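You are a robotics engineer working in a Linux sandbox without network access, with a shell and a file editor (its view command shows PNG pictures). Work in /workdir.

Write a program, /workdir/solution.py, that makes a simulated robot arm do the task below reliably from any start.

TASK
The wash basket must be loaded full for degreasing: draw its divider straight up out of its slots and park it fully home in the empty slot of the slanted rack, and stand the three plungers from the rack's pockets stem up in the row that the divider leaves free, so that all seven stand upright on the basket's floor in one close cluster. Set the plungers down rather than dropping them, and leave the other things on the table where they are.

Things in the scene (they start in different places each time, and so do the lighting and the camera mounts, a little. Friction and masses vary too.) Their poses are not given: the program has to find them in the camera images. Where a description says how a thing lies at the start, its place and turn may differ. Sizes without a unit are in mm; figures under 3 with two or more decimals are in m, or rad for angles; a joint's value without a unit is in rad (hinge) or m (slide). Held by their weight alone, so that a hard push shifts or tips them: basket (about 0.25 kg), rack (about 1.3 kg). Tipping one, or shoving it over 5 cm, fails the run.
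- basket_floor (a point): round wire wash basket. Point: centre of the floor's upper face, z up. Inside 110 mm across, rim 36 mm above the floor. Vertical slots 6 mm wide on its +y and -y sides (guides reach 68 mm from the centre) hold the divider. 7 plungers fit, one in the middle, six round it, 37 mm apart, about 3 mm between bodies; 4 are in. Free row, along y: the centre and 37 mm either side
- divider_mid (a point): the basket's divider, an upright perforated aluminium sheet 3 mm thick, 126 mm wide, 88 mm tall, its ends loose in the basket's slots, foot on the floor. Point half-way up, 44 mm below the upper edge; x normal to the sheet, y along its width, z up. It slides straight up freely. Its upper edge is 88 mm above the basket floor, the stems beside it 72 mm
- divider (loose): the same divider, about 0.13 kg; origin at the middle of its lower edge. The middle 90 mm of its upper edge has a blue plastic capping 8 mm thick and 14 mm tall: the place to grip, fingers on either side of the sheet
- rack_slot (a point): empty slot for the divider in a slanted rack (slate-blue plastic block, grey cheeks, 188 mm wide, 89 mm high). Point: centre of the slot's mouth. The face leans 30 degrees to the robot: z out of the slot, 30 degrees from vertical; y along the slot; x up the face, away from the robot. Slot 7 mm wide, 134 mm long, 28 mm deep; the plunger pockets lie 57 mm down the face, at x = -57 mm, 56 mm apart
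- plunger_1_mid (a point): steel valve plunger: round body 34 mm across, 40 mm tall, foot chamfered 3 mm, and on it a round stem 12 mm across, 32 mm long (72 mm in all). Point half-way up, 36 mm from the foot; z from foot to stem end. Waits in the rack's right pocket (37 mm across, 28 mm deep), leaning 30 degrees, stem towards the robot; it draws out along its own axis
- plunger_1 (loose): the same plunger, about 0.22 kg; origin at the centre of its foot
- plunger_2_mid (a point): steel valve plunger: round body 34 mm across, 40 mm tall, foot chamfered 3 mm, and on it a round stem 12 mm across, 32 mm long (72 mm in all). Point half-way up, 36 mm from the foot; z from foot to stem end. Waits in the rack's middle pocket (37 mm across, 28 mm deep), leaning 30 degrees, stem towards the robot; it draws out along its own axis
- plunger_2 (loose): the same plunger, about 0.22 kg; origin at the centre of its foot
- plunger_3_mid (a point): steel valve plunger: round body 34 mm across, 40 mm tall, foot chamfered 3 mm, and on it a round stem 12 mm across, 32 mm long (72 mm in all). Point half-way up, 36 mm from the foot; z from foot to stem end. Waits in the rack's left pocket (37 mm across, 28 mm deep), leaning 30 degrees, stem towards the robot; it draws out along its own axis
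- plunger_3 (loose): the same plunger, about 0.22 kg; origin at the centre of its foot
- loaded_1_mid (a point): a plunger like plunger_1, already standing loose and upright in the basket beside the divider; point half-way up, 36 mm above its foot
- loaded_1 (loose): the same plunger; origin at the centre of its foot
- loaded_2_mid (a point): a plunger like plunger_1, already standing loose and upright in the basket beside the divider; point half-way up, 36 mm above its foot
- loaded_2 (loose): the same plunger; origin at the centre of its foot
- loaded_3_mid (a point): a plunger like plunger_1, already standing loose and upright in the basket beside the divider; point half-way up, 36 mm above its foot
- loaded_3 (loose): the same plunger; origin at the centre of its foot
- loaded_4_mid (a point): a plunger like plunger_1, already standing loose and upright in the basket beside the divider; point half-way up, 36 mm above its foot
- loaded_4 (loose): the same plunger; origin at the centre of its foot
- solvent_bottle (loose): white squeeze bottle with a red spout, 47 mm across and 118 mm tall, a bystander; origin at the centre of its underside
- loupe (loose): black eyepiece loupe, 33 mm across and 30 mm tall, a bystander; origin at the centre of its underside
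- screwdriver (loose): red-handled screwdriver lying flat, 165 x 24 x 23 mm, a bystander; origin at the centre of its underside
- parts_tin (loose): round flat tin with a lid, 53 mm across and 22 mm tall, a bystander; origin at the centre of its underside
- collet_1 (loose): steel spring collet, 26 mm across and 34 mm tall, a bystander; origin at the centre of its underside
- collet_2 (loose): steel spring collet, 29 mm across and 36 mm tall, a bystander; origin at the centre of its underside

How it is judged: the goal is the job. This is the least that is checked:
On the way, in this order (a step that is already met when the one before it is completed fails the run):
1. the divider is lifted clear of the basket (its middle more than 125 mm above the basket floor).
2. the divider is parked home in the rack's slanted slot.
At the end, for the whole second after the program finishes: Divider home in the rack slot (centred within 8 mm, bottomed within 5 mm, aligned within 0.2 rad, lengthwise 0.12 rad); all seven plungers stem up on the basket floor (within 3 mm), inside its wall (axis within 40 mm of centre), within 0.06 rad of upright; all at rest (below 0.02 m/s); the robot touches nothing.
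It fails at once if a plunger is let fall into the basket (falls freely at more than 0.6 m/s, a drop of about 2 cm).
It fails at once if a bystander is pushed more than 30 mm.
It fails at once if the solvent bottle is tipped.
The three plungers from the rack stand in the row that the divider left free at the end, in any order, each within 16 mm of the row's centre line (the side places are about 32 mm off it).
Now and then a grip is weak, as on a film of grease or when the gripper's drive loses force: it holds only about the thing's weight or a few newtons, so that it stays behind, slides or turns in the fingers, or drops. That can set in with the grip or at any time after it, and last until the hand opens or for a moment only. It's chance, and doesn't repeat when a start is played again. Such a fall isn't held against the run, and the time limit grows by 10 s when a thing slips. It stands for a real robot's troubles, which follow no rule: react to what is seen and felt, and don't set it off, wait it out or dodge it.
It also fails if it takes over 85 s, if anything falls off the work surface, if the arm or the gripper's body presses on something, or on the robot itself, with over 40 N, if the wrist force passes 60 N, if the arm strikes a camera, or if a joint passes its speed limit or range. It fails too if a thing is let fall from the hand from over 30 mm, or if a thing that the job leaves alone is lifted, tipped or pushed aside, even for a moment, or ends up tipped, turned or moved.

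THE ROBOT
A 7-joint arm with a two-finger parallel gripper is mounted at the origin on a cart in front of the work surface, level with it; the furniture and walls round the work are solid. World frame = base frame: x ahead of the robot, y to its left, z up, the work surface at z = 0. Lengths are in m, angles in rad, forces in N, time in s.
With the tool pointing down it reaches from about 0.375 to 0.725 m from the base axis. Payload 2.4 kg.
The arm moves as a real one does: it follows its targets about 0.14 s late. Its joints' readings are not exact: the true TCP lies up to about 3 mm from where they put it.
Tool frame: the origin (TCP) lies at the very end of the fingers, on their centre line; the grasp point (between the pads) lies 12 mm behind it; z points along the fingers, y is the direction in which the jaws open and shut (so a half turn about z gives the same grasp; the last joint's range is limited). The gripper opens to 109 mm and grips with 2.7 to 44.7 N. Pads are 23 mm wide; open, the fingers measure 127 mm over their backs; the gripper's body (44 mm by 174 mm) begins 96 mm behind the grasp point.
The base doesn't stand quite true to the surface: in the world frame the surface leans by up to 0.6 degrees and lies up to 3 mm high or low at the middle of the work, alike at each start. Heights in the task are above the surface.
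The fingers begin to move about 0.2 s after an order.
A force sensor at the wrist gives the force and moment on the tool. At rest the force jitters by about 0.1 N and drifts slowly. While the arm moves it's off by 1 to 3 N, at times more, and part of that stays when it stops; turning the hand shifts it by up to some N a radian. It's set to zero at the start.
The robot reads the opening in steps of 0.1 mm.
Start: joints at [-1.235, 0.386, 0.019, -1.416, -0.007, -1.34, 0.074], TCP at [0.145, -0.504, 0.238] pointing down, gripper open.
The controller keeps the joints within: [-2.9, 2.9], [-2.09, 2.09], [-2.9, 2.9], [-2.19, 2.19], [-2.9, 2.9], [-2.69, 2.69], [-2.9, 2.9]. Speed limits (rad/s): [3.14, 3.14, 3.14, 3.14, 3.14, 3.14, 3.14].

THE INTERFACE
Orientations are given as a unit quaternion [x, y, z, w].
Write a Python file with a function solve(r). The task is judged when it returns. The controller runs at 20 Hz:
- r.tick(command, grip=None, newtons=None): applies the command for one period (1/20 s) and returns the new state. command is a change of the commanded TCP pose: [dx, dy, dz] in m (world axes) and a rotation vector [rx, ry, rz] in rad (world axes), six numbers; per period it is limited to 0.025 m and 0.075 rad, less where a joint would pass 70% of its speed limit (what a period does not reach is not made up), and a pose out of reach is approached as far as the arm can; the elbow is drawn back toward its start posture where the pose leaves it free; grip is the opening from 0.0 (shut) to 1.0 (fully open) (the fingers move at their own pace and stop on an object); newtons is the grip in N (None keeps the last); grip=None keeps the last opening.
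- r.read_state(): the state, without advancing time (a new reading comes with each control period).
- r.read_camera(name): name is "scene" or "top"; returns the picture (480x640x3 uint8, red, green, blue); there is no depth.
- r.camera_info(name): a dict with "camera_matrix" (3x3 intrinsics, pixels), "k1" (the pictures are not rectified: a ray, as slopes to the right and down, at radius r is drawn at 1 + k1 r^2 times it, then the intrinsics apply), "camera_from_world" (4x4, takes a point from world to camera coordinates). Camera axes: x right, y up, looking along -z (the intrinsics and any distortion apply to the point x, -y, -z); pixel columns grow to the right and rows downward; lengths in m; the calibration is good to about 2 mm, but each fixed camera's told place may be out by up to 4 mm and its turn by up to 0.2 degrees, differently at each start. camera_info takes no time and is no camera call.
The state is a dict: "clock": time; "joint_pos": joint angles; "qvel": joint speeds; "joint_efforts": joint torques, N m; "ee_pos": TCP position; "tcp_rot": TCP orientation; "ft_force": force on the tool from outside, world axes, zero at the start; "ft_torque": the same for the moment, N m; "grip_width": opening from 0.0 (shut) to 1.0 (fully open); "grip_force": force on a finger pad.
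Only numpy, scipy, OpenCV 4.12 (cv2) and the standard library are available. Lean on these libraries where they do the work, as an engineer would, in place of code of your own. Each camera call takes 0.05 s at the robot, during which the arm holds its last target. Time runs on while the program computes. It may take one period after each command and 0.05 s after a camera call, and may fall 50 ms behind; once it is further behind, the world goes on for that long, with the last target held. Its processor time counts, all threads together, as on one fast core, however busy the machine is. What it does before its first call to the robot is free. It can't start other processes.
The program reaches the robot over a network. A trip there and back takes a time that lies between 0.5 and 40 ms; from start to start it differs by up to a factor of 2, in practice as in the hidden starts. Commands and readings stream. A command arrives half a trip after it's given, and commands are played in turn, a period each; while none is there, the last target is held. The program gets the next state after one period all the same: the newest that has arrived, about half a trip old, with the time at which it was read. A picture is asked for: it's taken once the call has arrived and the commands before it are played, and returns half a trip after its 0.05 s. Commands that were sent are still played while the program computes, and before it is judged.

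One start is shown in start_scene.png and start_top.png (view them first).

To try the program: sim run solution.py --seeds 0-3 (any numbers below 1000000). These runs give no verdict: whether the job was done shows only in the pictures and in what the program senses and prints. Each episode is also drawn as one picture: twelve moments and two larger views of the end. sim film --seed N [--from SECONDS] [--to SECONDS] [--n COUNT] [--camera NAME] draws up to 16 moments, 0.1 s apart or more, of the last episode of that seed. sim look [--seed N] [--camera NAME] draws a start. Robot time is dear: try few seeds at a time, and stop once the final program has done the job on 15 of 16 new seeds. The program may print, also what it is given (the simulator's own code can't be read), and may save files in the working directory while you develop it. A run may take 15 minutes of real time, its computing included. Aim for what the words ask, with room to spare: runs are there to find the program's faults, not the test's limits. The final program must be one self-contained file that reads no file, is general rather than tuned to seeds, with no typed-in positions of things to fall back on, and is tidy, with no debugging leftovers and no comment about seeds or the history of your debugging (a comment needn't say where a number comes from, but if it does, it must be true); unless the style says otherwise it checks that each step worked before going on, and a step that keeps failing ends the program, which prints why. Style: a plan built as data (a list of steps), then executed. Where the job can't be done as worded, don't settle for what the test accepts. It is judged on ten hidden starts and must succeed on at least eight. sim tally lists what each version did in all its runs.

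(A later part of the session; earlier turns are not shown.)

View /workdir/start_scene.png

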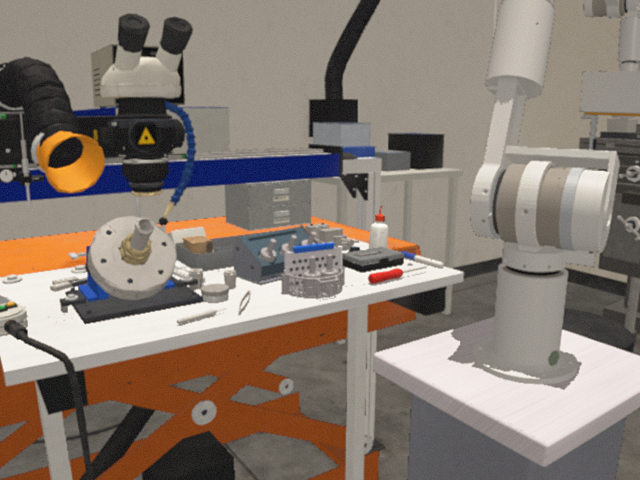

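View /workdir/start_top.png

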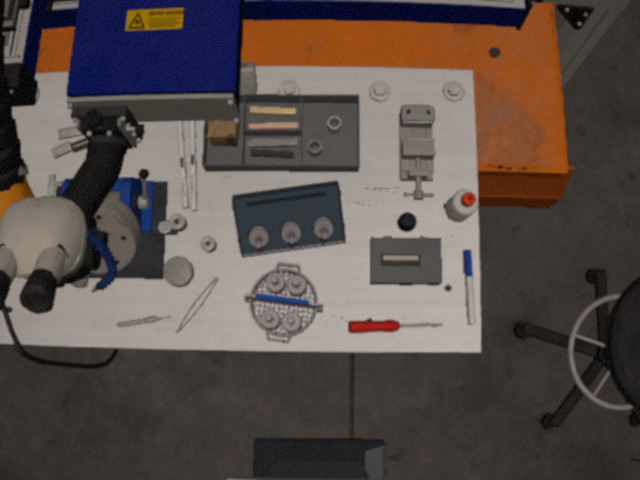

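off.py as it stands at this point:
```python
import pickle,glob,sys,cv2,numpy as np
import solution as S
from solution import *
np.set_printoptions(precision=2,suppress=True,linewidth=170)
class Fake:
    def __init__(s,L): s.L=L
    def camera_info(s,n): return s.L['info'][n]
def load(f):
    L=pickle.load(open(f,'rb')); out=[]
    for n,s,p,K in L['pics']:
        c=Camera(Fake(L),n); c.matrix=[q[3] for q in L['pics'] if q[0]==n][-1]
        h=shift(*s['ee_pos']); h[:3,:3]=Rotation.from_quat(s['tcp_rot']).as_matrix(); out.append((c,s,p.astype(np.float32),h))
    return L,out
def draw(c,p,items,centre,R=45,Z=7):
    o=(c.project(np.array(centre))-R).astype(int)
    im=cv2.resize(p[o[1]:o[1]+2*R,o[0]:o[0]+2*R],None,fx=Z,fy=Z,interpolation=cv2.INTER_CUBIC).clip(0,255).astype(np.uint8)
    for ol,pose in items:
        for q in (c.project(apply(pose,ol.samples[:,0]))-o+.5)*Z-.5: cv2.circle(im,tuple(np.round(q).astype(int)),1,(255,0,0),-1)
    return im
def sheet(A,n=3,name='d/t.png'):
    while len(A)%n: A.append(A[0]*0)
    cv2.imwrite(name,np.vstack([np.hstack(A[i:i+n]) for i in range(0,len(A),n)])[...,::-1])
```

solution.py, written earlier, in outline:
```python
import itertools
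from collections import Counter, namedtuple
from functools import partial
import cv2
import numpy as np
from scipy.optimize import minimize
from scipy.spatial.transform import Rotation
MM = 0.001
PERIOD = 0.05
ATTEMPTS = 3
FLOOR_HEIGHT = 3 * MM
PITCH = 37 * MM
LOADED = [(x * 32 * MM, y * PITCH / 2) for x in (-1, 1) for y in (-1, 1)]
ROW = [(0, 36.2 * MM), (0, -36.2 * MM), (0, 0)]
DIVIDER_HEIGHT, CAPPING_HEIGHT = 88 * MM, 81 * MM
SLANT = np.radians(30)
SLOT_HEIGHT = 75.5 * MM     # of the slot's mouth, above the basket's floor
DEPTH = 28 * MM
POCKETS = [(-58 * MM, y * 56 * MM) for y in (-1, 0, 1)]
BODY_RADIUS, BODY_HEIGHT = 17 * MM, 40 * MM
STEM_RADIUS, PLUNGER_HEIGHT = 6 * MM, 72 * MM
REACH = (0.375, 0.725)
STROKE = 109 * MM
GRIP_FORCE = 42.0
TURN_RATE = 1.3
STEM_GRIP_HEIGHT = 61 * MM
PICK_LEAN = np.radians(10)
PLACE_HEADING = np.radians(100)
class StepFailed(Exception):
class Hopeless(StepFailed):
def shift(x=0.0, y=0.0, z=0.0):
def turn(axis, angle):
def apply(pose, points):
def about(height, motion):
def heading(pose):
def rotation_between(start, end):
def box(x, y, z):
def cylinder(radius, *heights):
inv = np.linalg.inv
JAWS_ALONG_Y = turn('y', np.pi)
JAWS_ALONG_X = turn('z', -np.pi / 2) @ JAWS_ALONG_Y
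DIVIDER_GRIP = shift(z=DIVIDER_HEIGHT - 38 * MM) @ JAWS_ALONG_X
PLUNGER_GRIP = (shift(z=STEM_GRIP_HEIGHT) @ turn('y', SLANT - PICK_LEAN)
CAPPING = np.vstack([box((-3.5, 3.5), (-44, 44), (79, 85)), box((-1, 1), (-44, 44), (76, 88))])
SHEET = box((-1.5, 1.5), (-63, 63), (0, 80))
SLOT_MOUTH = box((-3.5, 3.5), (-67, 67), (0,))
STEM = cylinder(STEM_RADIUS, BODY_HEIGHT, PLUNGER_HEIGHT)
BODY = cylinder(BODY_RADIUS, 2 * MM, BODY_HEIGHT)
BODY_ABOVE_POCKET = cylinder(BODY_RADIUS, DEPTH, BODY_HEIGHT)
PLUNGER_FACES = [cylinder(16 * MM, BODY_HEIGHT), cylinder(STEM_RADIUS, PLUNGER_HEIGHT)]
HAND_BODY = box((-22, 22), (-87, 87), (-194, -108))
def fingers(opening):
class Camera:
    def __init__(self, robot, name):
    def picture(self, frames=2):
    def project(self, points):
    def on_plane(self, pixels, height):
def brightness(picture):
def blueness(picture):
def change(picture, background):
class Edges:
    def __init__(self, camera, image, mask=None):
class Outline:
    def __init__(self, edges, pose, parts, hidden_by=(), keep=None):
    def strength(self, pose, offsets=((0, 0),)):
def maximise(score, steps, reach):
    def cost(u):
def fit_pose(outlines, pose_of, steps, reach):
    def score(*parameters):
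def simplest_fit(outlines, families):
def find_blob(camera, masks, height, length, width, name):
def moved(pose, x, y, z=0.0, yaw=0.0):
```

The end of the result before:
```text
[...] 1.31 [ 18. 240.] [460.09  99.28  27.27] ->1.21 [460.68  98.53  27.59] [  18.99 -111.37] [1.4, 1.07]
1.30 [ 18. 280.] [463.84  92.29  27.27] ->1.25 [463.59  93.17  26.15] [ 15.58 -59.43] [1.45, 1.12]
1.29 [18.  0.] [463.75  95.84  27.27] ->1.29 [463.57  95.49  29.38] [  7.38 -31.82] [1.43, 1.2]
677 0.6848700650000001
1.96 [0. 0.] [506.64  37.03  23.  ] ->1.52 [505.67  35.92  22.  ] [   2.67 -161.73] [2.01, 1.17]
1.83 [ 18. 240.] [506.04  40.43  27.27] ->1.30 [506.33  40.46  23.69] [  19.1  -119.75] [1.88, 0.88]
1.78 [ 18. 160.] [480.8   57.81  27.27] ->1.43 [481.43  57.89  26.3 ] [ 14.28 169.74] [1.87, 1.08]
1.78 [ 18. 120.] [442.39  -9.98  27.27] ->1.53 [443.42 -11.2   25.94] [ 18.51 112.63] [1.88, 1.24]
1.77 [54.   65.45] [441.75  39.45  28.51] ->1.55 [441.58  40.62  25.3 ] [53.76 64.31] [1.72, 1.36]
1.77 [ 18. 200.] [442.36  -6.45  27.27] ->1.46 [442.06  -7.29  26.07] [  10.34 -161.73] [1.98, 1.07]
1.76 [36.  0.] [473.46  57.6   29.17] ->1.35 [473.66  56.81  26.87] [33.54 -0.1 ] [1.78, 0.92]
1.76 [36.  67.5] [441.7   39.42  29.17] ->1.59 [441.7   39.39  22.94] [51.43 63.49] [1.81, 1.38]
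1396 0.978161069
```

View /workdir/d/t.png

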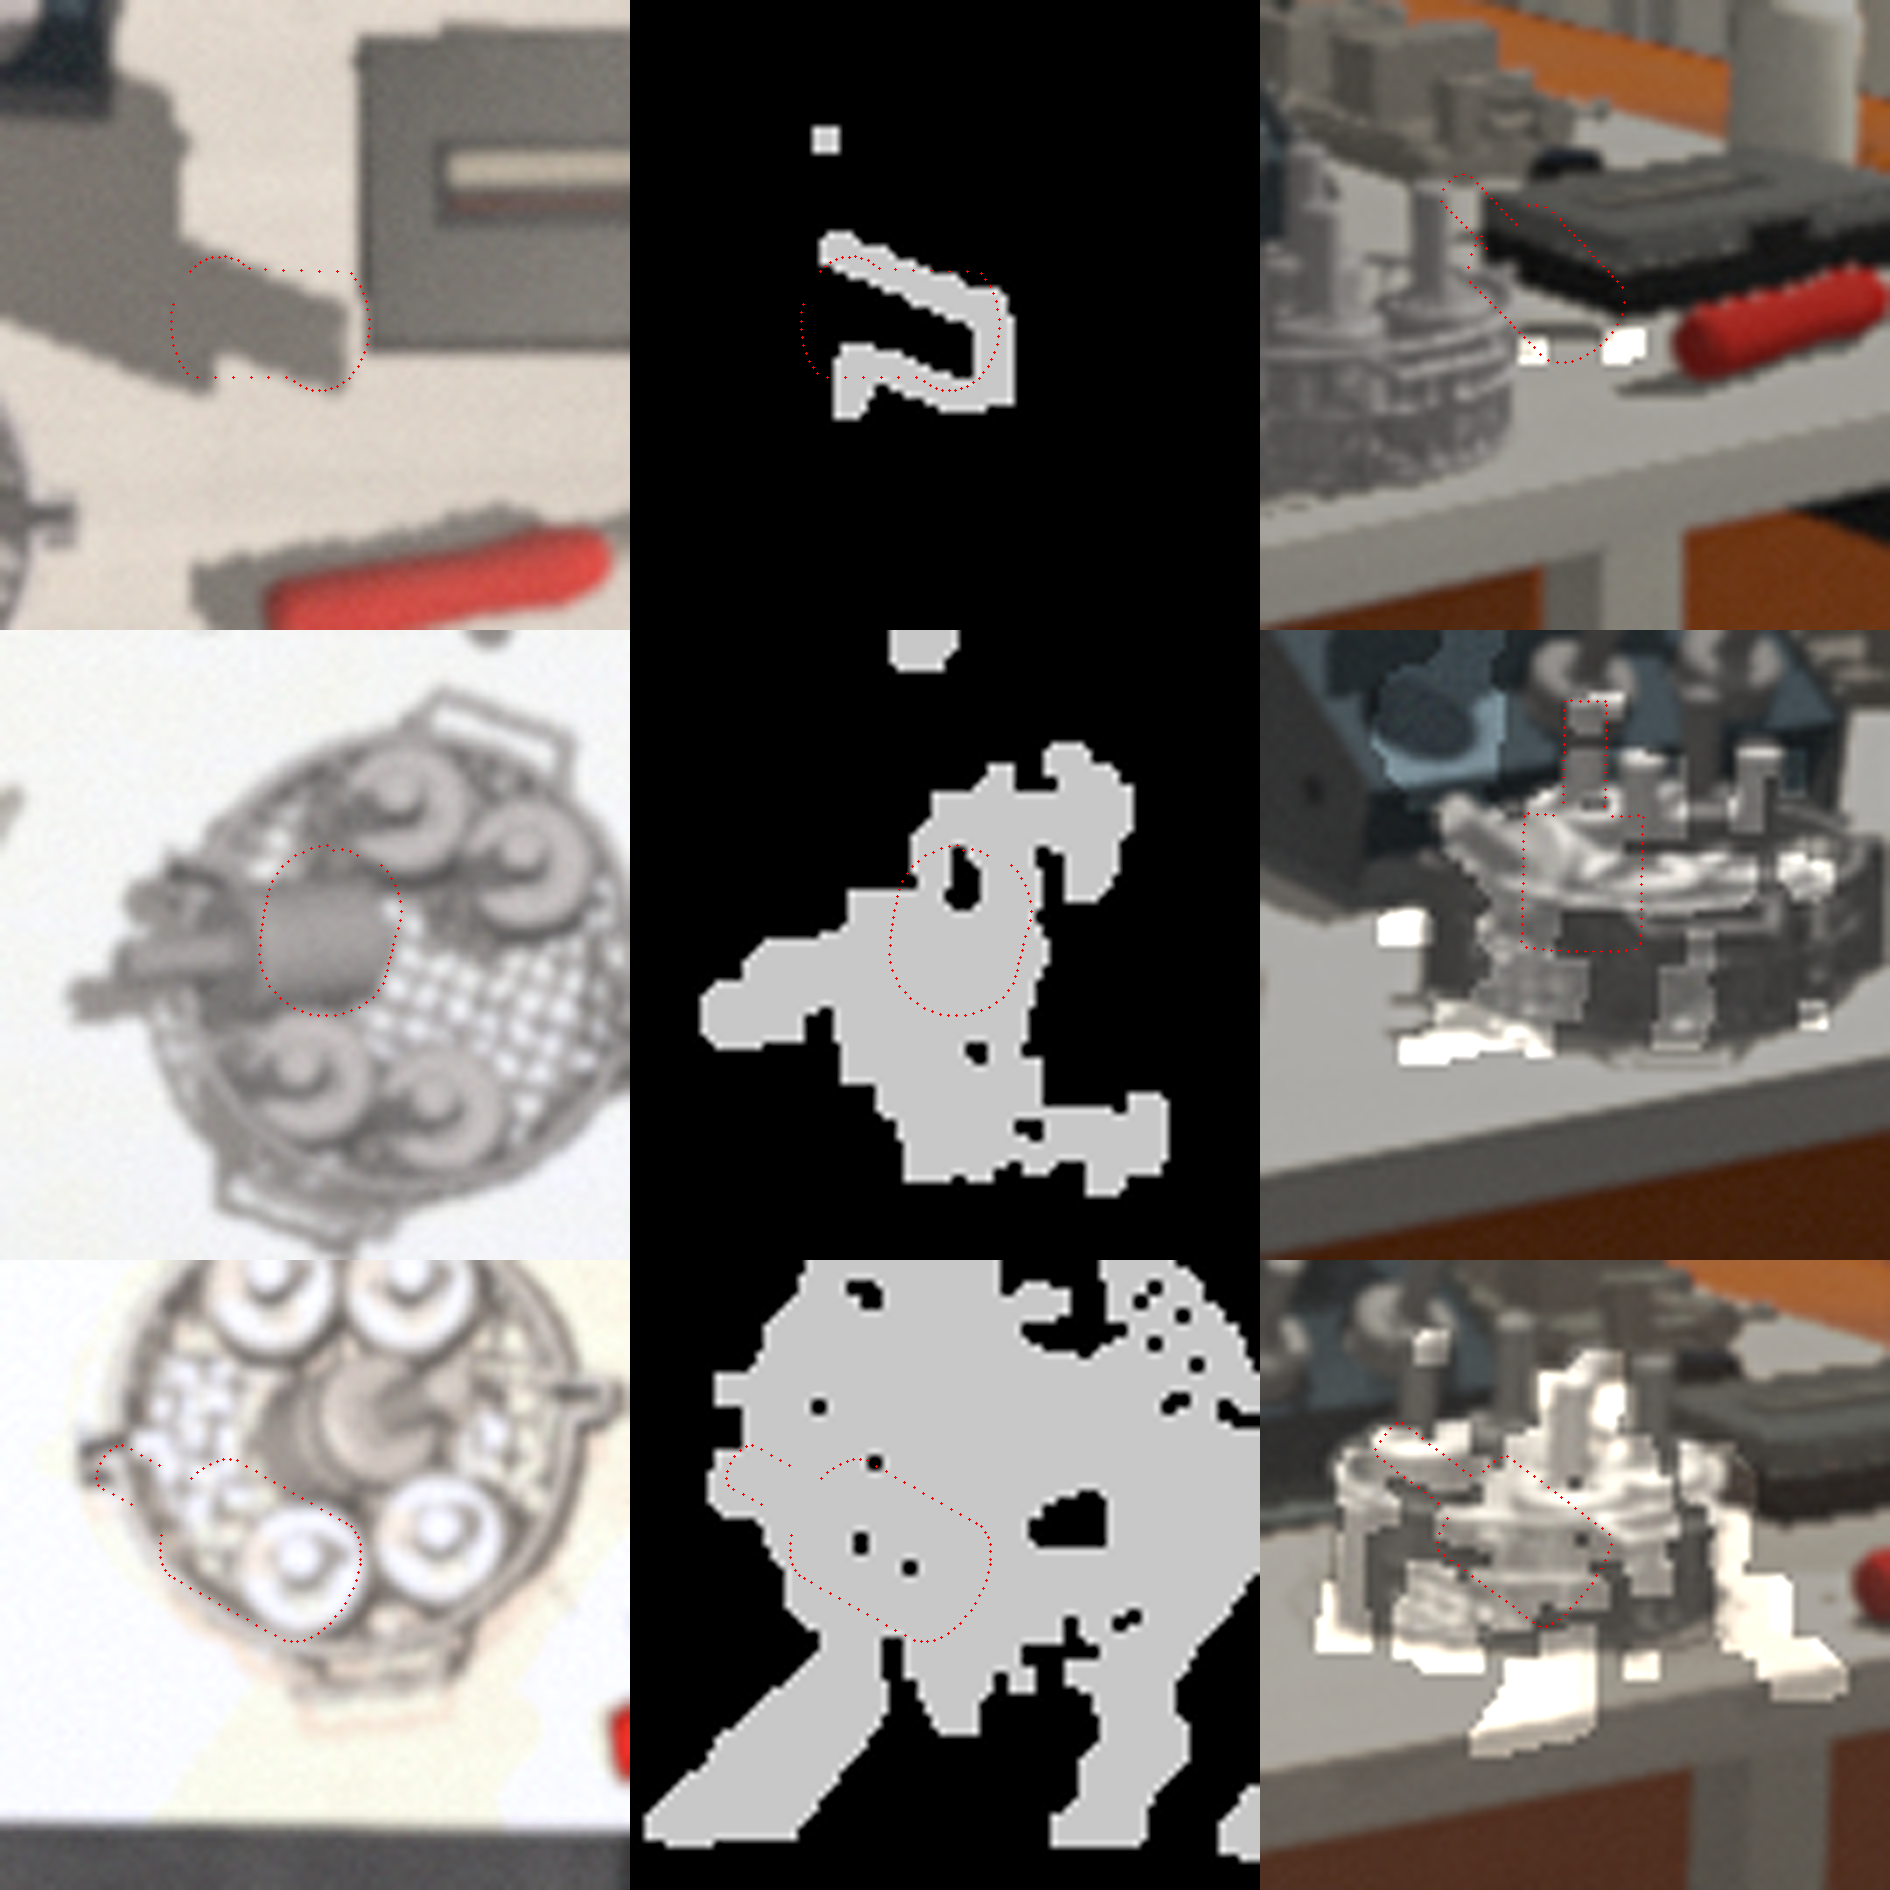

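```bash
cd /workdir; cat > t7.py <<'E'
from off import *
import solution as S, time
def resting(tilt,bearing):
    return shift(z=.003+BODY_HEIGHT/2*np.cos(tilt)+BODY_RADIUS*np.sin(tilt))@turn('z',bearing)@turn('y',tilt)@shift(z=-BODY_HEIGHT/2)
class Ev:
    def __init__(s,cam,now,before):
        s.cam=cam; g=cv2.GaussianBlur(np.log(brightness(now)+10),(0,0),.5)*100
        s.G=np.dstack([cv2.Sobel(g,-1,*o,scale=1/8) for o in((1,0),(0,1))])
        d=np.linalg.norm(cv2.GaussianBlur(now-before,(0,0),.7),axis=2); s.m=np.clip((d-3)/5,0,1)
        s.img=np.dstack([s.G,s.m,cv2.dilate(s.m,np.ones((3,3)))]).astype(np.float32)
    def look(s,pose,pairs,off):
        p=s.cam.project(apply(pose,pairs)); t=p[:,1:]-p[:,:1]; t=(t/np.linalg.norm(t,axis=2,keepdims=True)).astype(np.float32)
        v=cv2.remap(s.img,(p[:,:1]+off).astype(np.float32),None,cv2.INTER_LINEAR)
        return np.abs(v[...,1]*t[...,0]-v[...,0]*t[...,1]),np.abs(v[...,0]*t[...,0]+v[...,1]*t[...,1]),v[...,2],v[...,3]
class Dummy:
    def __init__(s,c): s.camera=c; s.gradient=None
def model(cam,pose):
    eye=apply(inv(pose),cam.position); D=Dummy(cam); st=apply(pose,STEM)
    e=[Outline(D,pose,[BODY],[st]).samples,Outline(D,pose,[STEM],keep=lambda q:q[2]>.043).samples,Outline(D,pose,[cylinder(.016,.04)],[st],keep=lambda q:q[:2]@eye[:2]>0).samples]
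    a=np.arctan2(eye[1],eye[0]); f=np.hypot(*eye[:2])/np.linalg.norm(eye)
    I=[(r*np.cos(a+np.arcsin(u)),r*np.sin(a+np.arcsin(u)),z) for r,us,zs in((.017,np.linspace(-.8,.8,9),np.arange(.006,.036,.003)),(.006,(-.6,0,.6),np.arange(.046,.069,.003))) for u in us for z in zs]
    I=np.array(I); return np.concatenate(e),np.stack([I,I+(0,0,1e-4)],1),f
def score(ev,pose,M,off=((0,0),)):
    n,t,_,md=ev.look(pose,M[0],off); e=(md*np.tanh((n-1.5*t)/3).clip(-.3,1)-.15).sum(0)
    n,t,m,_=ev.look(pose,M[1],off); i=(m-.5-np.tanh(t/4)*1.2).sum(0)*M[2]
    return e+.6*i
A=[]
for f in sys.argv[1:]:
    L,P=load(f); idx=[i for i,q in enumerate(P) if q[0].name=='top' and q[3][1,3]<-.15 and i>1]; i0,i1=idx[0],idx[1]
    top,side=P[i0][0],P[i0+1][0]
    class J(Job):
        def __init__(s): pass
        def photograph(s): pass
    j=J(); j.top,j.side=top,side; j.pictures={top:P[0][2],side:P[1][2]}; j.survey(); j.locate(); j.pictures={top:P[i1][2]}; j.locate_basket(); t=time.process_time()
    E=Ev(top,P[i1][2],P[i0][2]); ES=Ev(side,P[i1+1][2],P[i0+1][2]); m=(cv2.blur(E.m,(9,9))>.6).astype(np.uint8)
    cv2.fillConvexPoly(m,cv2.convexHull(top.project(apply(j.slot,box((-82,20),(-94,94),(0,12)))).astype(np.int32)),0)
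    px=np.argwhere(m)[:,::-1]*1.; px=px[px.sum(1)%2==0]; w=top.on_plane(px,.025); k=np.linalg.norm(w[:,:2]-j.basket[:2,3],axis=1)<.17
    for sp in LOADED: k&=np.linalg.norm(w[:,:2]-apply(j.basket,(*sp,0))[:2],axis=1)>.022
    px,w=px[k],w[k]; c=np.median(w,0); res=[]
    for tilt in np.radians([0,15,30,45,60,75,90]):
      for b in np.linspace(0,2*np.pi,1+int(30*np.sin(tilt)),endpoint=False):
        p=shift(*c[:2])@resting(tilt,b); M=model(top,p); mid=apply(p,(0,0,.02))
        sc=score(E,p,M,px-top.project(mid)); k=sc.argmax(); res.append((sc[k],tilt,b,top.on_plane(px[k],mid[2])[0]))
    res.sort(key=lambda r:-r[0]); out=[]
    for sc,tilt,b,w in res[:8]:
        p=shift(*w[:2])@resting(tilt,b); M,MS=model(top,p),model(side,p); ray=(top.position-w)/(top.position-w)[2]
        po=lambda x,y,z,u,v:moved(p,*(ray*abs(z)+(x,y,0)))@about(.02,turn('x',u)@turn('y',v))
        x,st=maximise(lambda *x:(score(E,po(*x),M)+.5*score(ES,po(*x),MS))[0],(.002,.002,.004,.12,.12),(0,0,4,0,1)); q=po(*x)
        print('%.2f'%sc,np.degrees([tilt,b]),w*1e3,'->%.2f'%st,apply(q,(0,0,.02))*1e3,np.degrees([np.arccos(q[2,2]),np.arctan2(q[1,2],q[0,2])]),score(E,q,M),score(ES,q,MS)); out.append((st,q,M,MS))
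    st,q,M,MS=max(out,key=lambda r:r[0]); print(len(px),time.process_time()-t)
    o=Dummy(0);o.samples=M[0];o2=Dummy(0);o2.samples=MS[0]
    A+=[draw(top,P[i1][2]*1.4,[(o,q)],q[:3,3]),draw(top,np.dstack([E.m*200.]*3),[(o,q)],q[:3,3]),draw(side,P[i1+1][2]*(.9+.3*ES.m[...,None]),[(o2,q)],q[:3,3])]
sheet(A)
E
python3 t7.py d/r_216045686.pkl d/r_216104973.pkl d/r_216180617.pkl | grep -v -E "blob|locate|basket"
```

View /workdir/d/t.png

```text
40.23 [ 90.   325.16] [512.17  94.63  20.  ] ->62.40 [513.32  95.09  20.01] [ 96.65 -37.12] [60.78] [3.24]
34.59 [ 60.   318.46] [514.7   94.08  27.72] ->11.53 [513.7   94.78  27.85] [ 70.48 -41.48] [41.63] [-60.22]
34.02 [ 75.   322.76] [513.3   92.53  24.6 ] ->20.99 [513.02  93.97  24.6 ] [ 76.5  -39.03] [40.29] [-38.6]
33.89 [ 90.   313.55] [517.57  96.37  20.  ] ->56.63 [514.88  95.35  22.08] [106.96 -37.49] [63.09] [-12.92]
22.75 [ 45.   310.91] [521.56  90.38  29.16] ->-5.18 [521.89  90.07  29.28] [ 40.75 -53.43] [26.35] [-63.05]
21.28 [ 75.   310.34] [516.94  96.05  24.6 ] ->7.89 [516.15  97.07  24.69] [ 70.3 -47.3] [27.9] [-40.01]
18.54 [ 15. 135.] [516.58  92.36  26.72] ->-0.98 [516.5   92.39  27.28] [ 15.06 134.52] [19.53] [-41.02]
17.36 [ 15. 270.] [516.58  92.36  26.72] ->-0.41 [517.73  93.74  27.3 ] [ 11.08 -89.66] [20.27] [-41.35]
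432 1.2074111109999999
42.87 [60.   96.92] [459.95 102.8   27.72] ->53.69 [459.92 104.02  28.25] [ 52.55 104.81] [56.57] [-5.77]
38.80 [45.   98.18] [459.72 106.23  29.16] ->40.91 [459.32 103.71  29.28] [53.29 97.1 ] [49.49] [-17.17]
35.02 [30. 96.] [458.02 104.43  28.82] ->21.62 [457.28 102.06  44.06] [ 32.27 101.97] [40.16] [-37.08]
31.62 [75.   99.31] [460.45  95.94  24.6 ] ->37.32 [459.88  95.01  41.33] [82.5  99.52] [37.58] [-0.52]
29.21 [90.  92.9] [460.92  96.32  20.  ] ->24.46 [460.49  96.94  26.75] [80.34 94.7 ] [39.27] [-29.62]
28.45 [ 60.   110.77] [459.95 102.8   27.72] ->52.80 [458.42 103.22  31.01] [ 55.07 100.74] [59.33] [-13.06]
28.43 [ 30. 264.] [457.93 107.98  28.82] ->13.22 [458.25 107.32  28.9 ] [ 32.05 -95.54] [31.75] [-37.05]
26.41 [ 90.   104.52] [458.8  108.78  20.  ] ->23.09 [457.18 108.02  39.94] [ 98.83 104.06] [31.51] [-16.84]
657 1.349835456
22.31 [ 15. 180.] [479.1   56.04  26.72] ->6.40 [478.61  56.05  28.02] [ 14.   169.79] [21.72] [-30.65]
20.52 [ 15. 225.] [477.87   4.56  26.72] ->20.70 [474.98   4.76  38.26] [  11.75 -134.28] [32.47] [-23.54]
19.68 [ 30. 288.] [473.93  18.65  28.82] ->12.42 [474.44  18.88  29.49] [ 24.13 -70.51] [27.19] [-29.54]
19.29 [ 15. 270.] [477.76  15.2   26.72] ->7.74 [477.26  15.57  28.12] [ 15.03 -92.96] [22.75] [-30.02]
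17.02 [ 15. 315.] [472.43  13.36  26.72] ->10.26 [471.7   14.16  38.16] [ 15.71 -47.92] [21.18] [-21.84]
17.02 [0. 0.] [483.05  59.84  23.  ] ->7.10 [481.32  59.04  25.28] [  3.12 -83.76] [21.12] [-28.03]
16.71 [ 30. 120.] [388.14  80.97  28.82] ->4.51 [388.26  80.31  29.21] [ 24.72 117.71] [19.47] [-29.92]
16.57 [ 60.   249.23] [387.69 -22.85  27.72] ->-23.21 [387.52 -22.28  27.73] [  57.27 -109.05] [17.18] [-80.77]
1833 1.963652663
```

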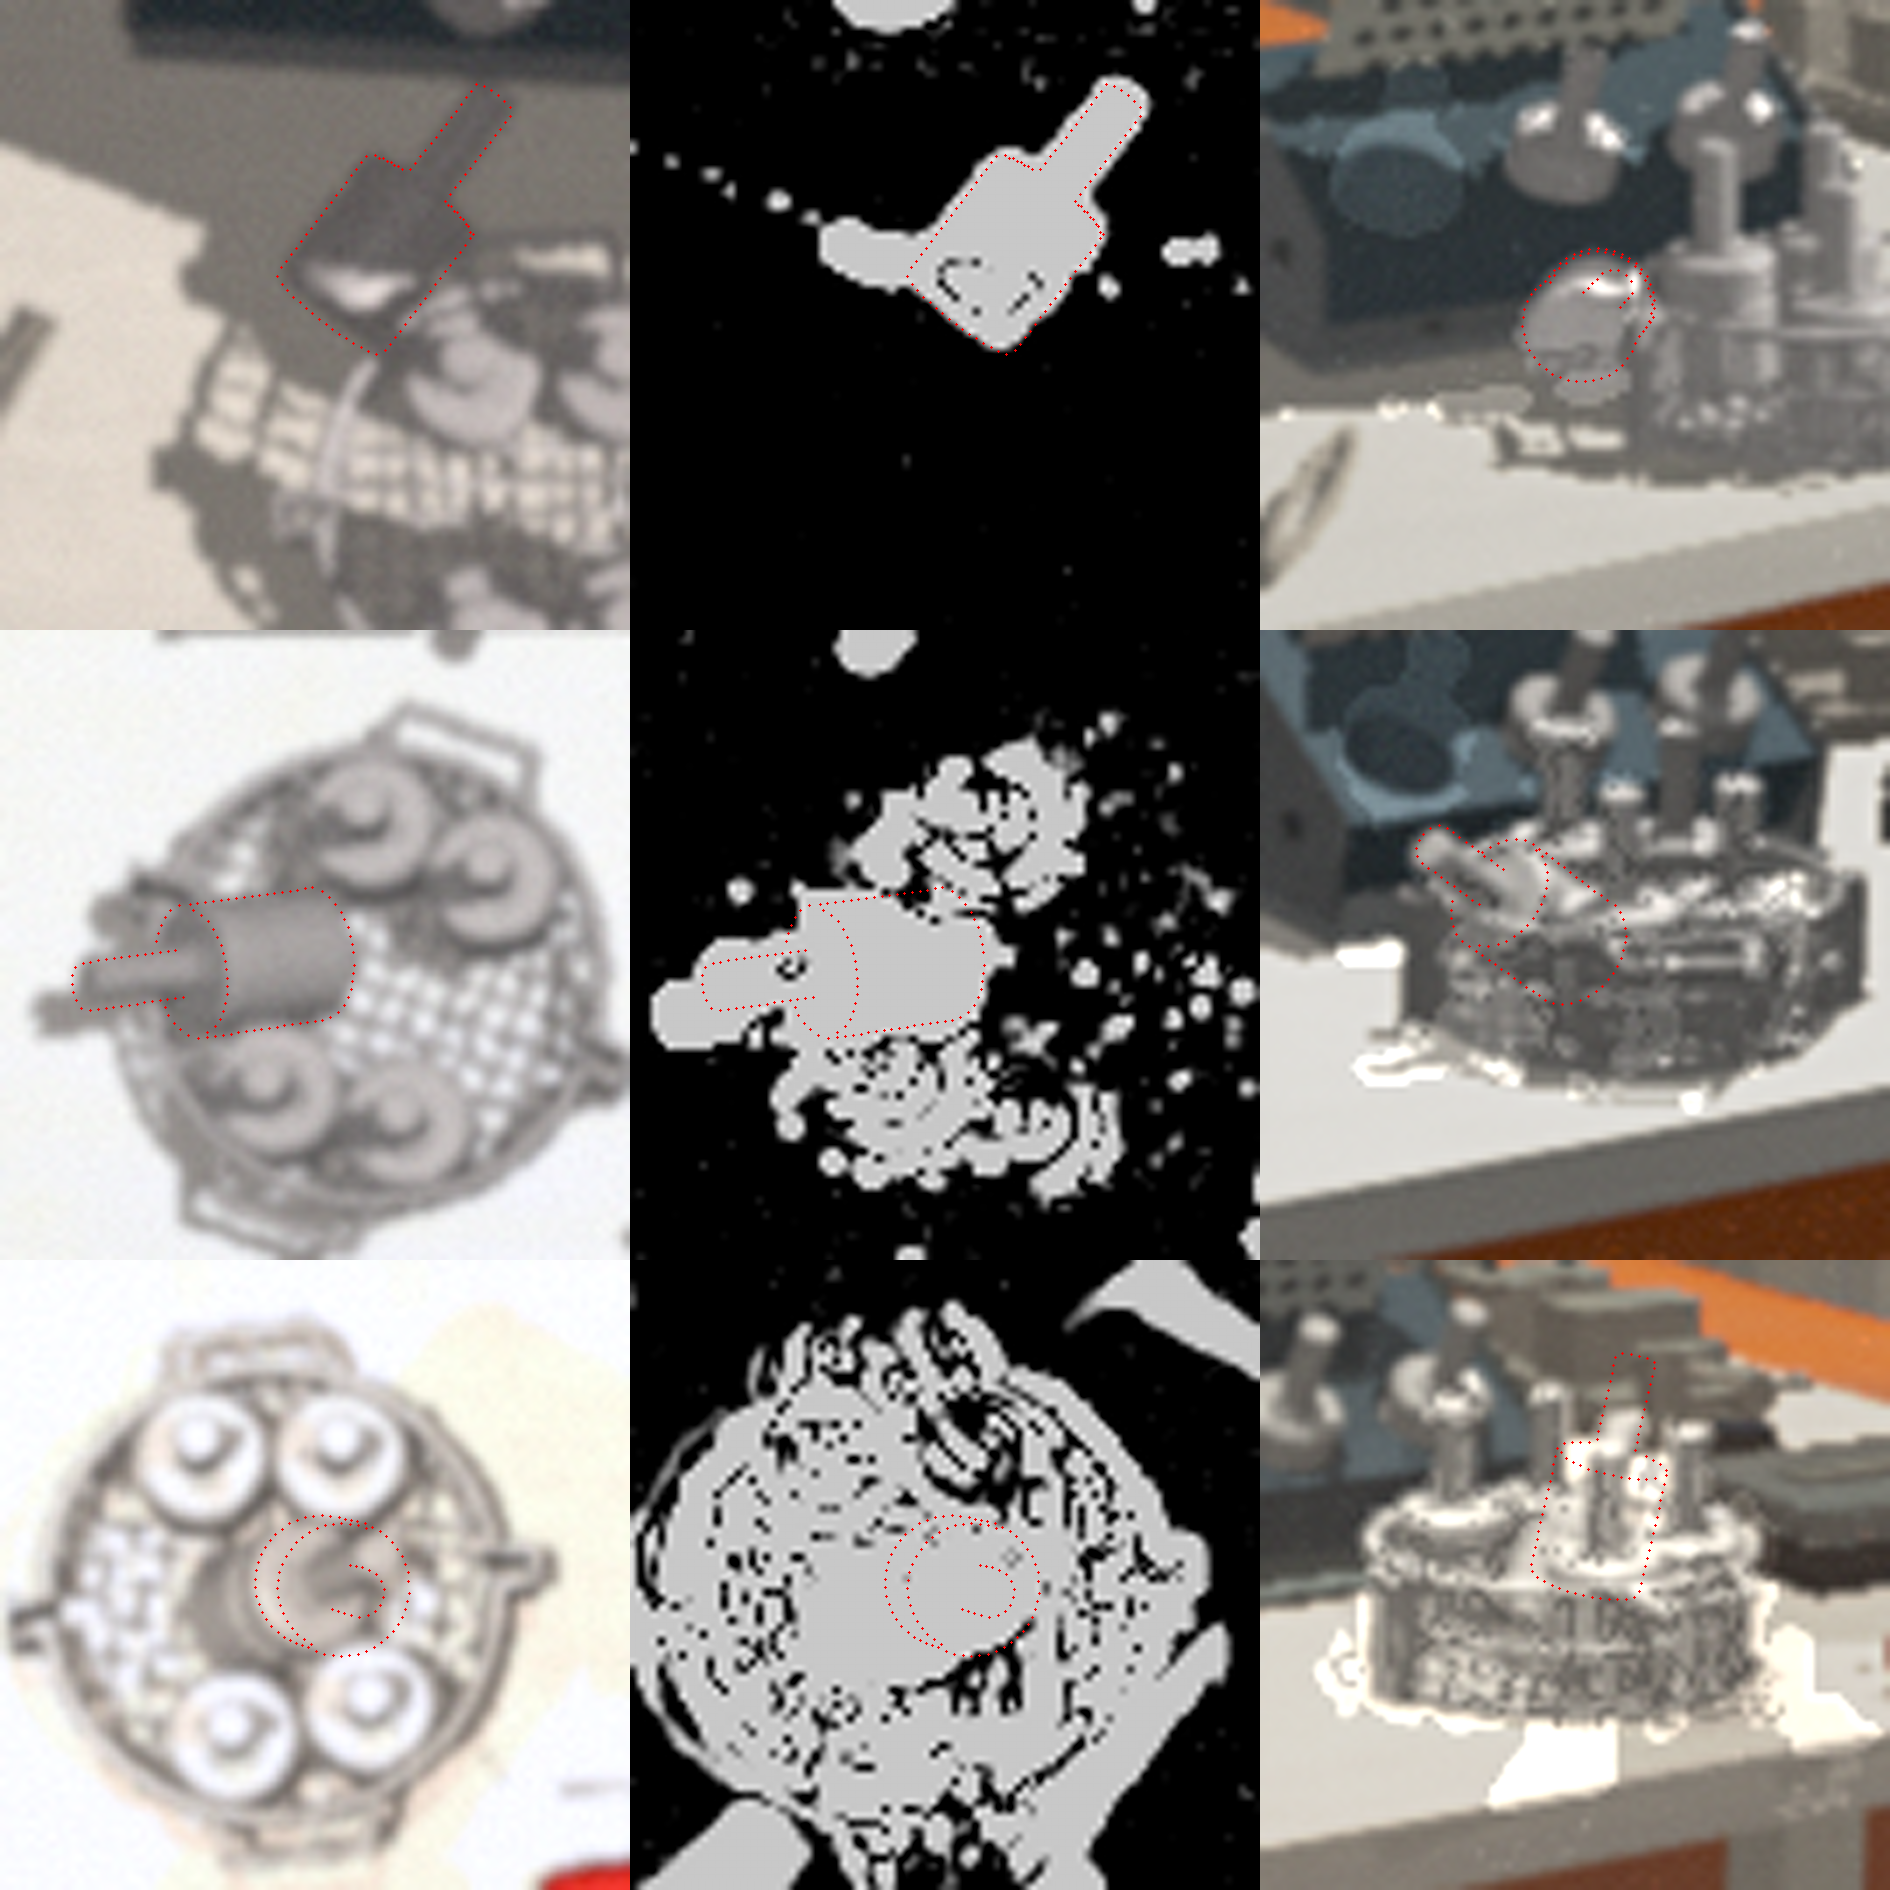

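```bash
cd /workdir; python3 - <<'E'
s=open('t7.py').read()
s=s.replace("M,MS=model(top,p),model(side,p);","M,MS=model(top,p),[Outline(Dummy(side),p,[STEM],keep=lambda q:q[2]>.043).samples];")
s=s.replace("    n,t,m,_=ev.look(pose,M[1],off)","    if len(M)==1: return e\n    n,t,m,_=ev.look(pose,M[1],off)").replace("+.5*score(ES","+1*score(ES")
s=s.replace("(0,0,4,0,1)); q=po(*x)","(0,0,3,1,1)); p=po(*x); M=model(top,p); MS=[Outline(Dummy(side),p,[STEM],keep=lambda q:q[2]>.043).samples]; x,st=maximise(lambda *x:(score(E,po(*x),M)+score(ES,po(*x),MS))[0],(.001,.001,.002,.1,.1),(0,0,0,1,1)); q=po(*x)")
open('t7.py','w').write(s)
E
python3 t7.py d/r_216045686.pkl d/r_216104973.pkl d/r_216180617.pkl | grep -v -E "blob|locate|basket"
```

View /workdir/d/t.png

```text
40.23 [ 90.   325.16] [512.17  94.63  20.  ] ->66.13 [513.05  93.6   31.02] [103.17 -35.22] [61.63] [4.5]
34.59 [ 60.   318.46] [514.7   94.08  27.72] ->40.78 [512.72  94.23  34.61] [ 70.72 -41.33] [42.48] [-1.7]
34.02 [ 75.   322.76] [513.3   92.53  24.6 ] ->44.41 [511.97  92.79  41.04] [ 79.62 -39.44] [44.82] [-0.41]
33.89 [ 90.   313.55] [517.57  96.37  20.  ] ->62.80 [514.69  95.11  23.06] [105.1  -37.65] [59.93] [2.87]
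22.75 [ 45.   310.91] [521.56  90.38  29.16] ->23.49 [519.97  90.42  30.29] [ 46.34 -48.39] [26.25] [-2.76]
21.28 [ 75.   310.34] [516.94  96.05  24.6 ] ->49.14 [513.17  94.37  33.66] [ 91.85 -39.25] [51.81] [-2.67]
18.54 [ 15. 135.] [516.58  92.36  26.72] ->18.28 [516.2   92.    28.18] [ 14.88 132.68] [21.28] [-3.]
17.36 [ 15. 270.] [516.58  92.36  26.72] ->25.88 [517.13  92.69  27.69] [ 10.44 -84.02] [24.08] [1.81]
432 1.427757503
42.87 [60.   96.92] [459.95 102.8   27.72] ->72.76 [458.76 104.17  28.64] [ 52.69 102.17] [58.27] [14.49]
38.80 [45.   98.18] [459.72 106.23  29.16] ->73.70 [458.52 103.7   29.85] [ 54.58 101.56] [58.62] [15.08]
35.02 [30. 96.] [458.02 104.43  28.82] ->48.13 [459.17 104.03  29.12] [37.97 98.41] [44.67] [3.46]
31.62 [75.   99.31] [460.45  95.94  24.6 ] ->45.56 [460.8   95.97  26.12] [79.12 99.68] [38.55] [7.]
29.21 [90.  92.9] [460.92  96.32  20.  ] ->44.08 [460.69  96.29  26.1 ] [80.05 98.27] [38.08] [6.01]
28.45 [ 60.   110.77] [459.95 102.8   27.72] ->74.24 [459.21 103.42  28.69] [ 53.49 102.11] [59.56] [14.68]
28.43 [ 30. 264.] [457.93 107.98  28.82] ->36.21 [458.46 106.27  29.5 ] [ 32.72 -97.38] [33.17] [3.04]
26.41 [ 90.   104.52] [458.8  108.78  20.  ] ->27.39 [458.48 110.3   21.  ] [ 97.21 105.07] [30.94] [-3.55]
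657 1.6518619069999998
22.31 [ 15. 180.] [479.1   56.04  26.72] ->26.39 [478.85  55.86  28.01] [  15.58 -174.3 ] [26.28] [0.1]
20.52 [ 15. 225.] [477.87   4.56  26.72] ->37.31 [476.79   4.82  27.31] [  12.2  -135.99] [32.33] [4.99]
19.68 [ 30. 288.] [473.93  18.65  28.82] ->32.54 [473.33  19.16  29.25] [ 21.31 -59.53] [24.85] [7.69]
19.29 [ 15. 270.] [477.76  15.2   26.72] ->30.87 [476.13  17.19  26.93] [  24.69 -111.45] [20.41] [10.45]
17.02 [ 15. 315.] [472.43  13.36  26.72] ->26.68 [473.29  14.24  27.92] [ 13.84 -52.75] [22.38] [4.3]
17.02 [0. 0.] [483.05  59.84  23.  ] ->26.70 [482.1   59.57  23.16] [  3.97 -97.02] [21.92] [4.78]
16.71 [ 30. 120.] [388.14  80.97  28.82] ->17.23 [388.2   81.62  29.87] [ 23.68 116.75] [16.44] [0.8]
16.57 [ 60.   249.23] [387.69 -22.85  27.72] ->11.25 [387.35 -23.03  31.44] [  49.58 -108.35] [15.36] [-4.1]
1833 2.3709169029999995
```

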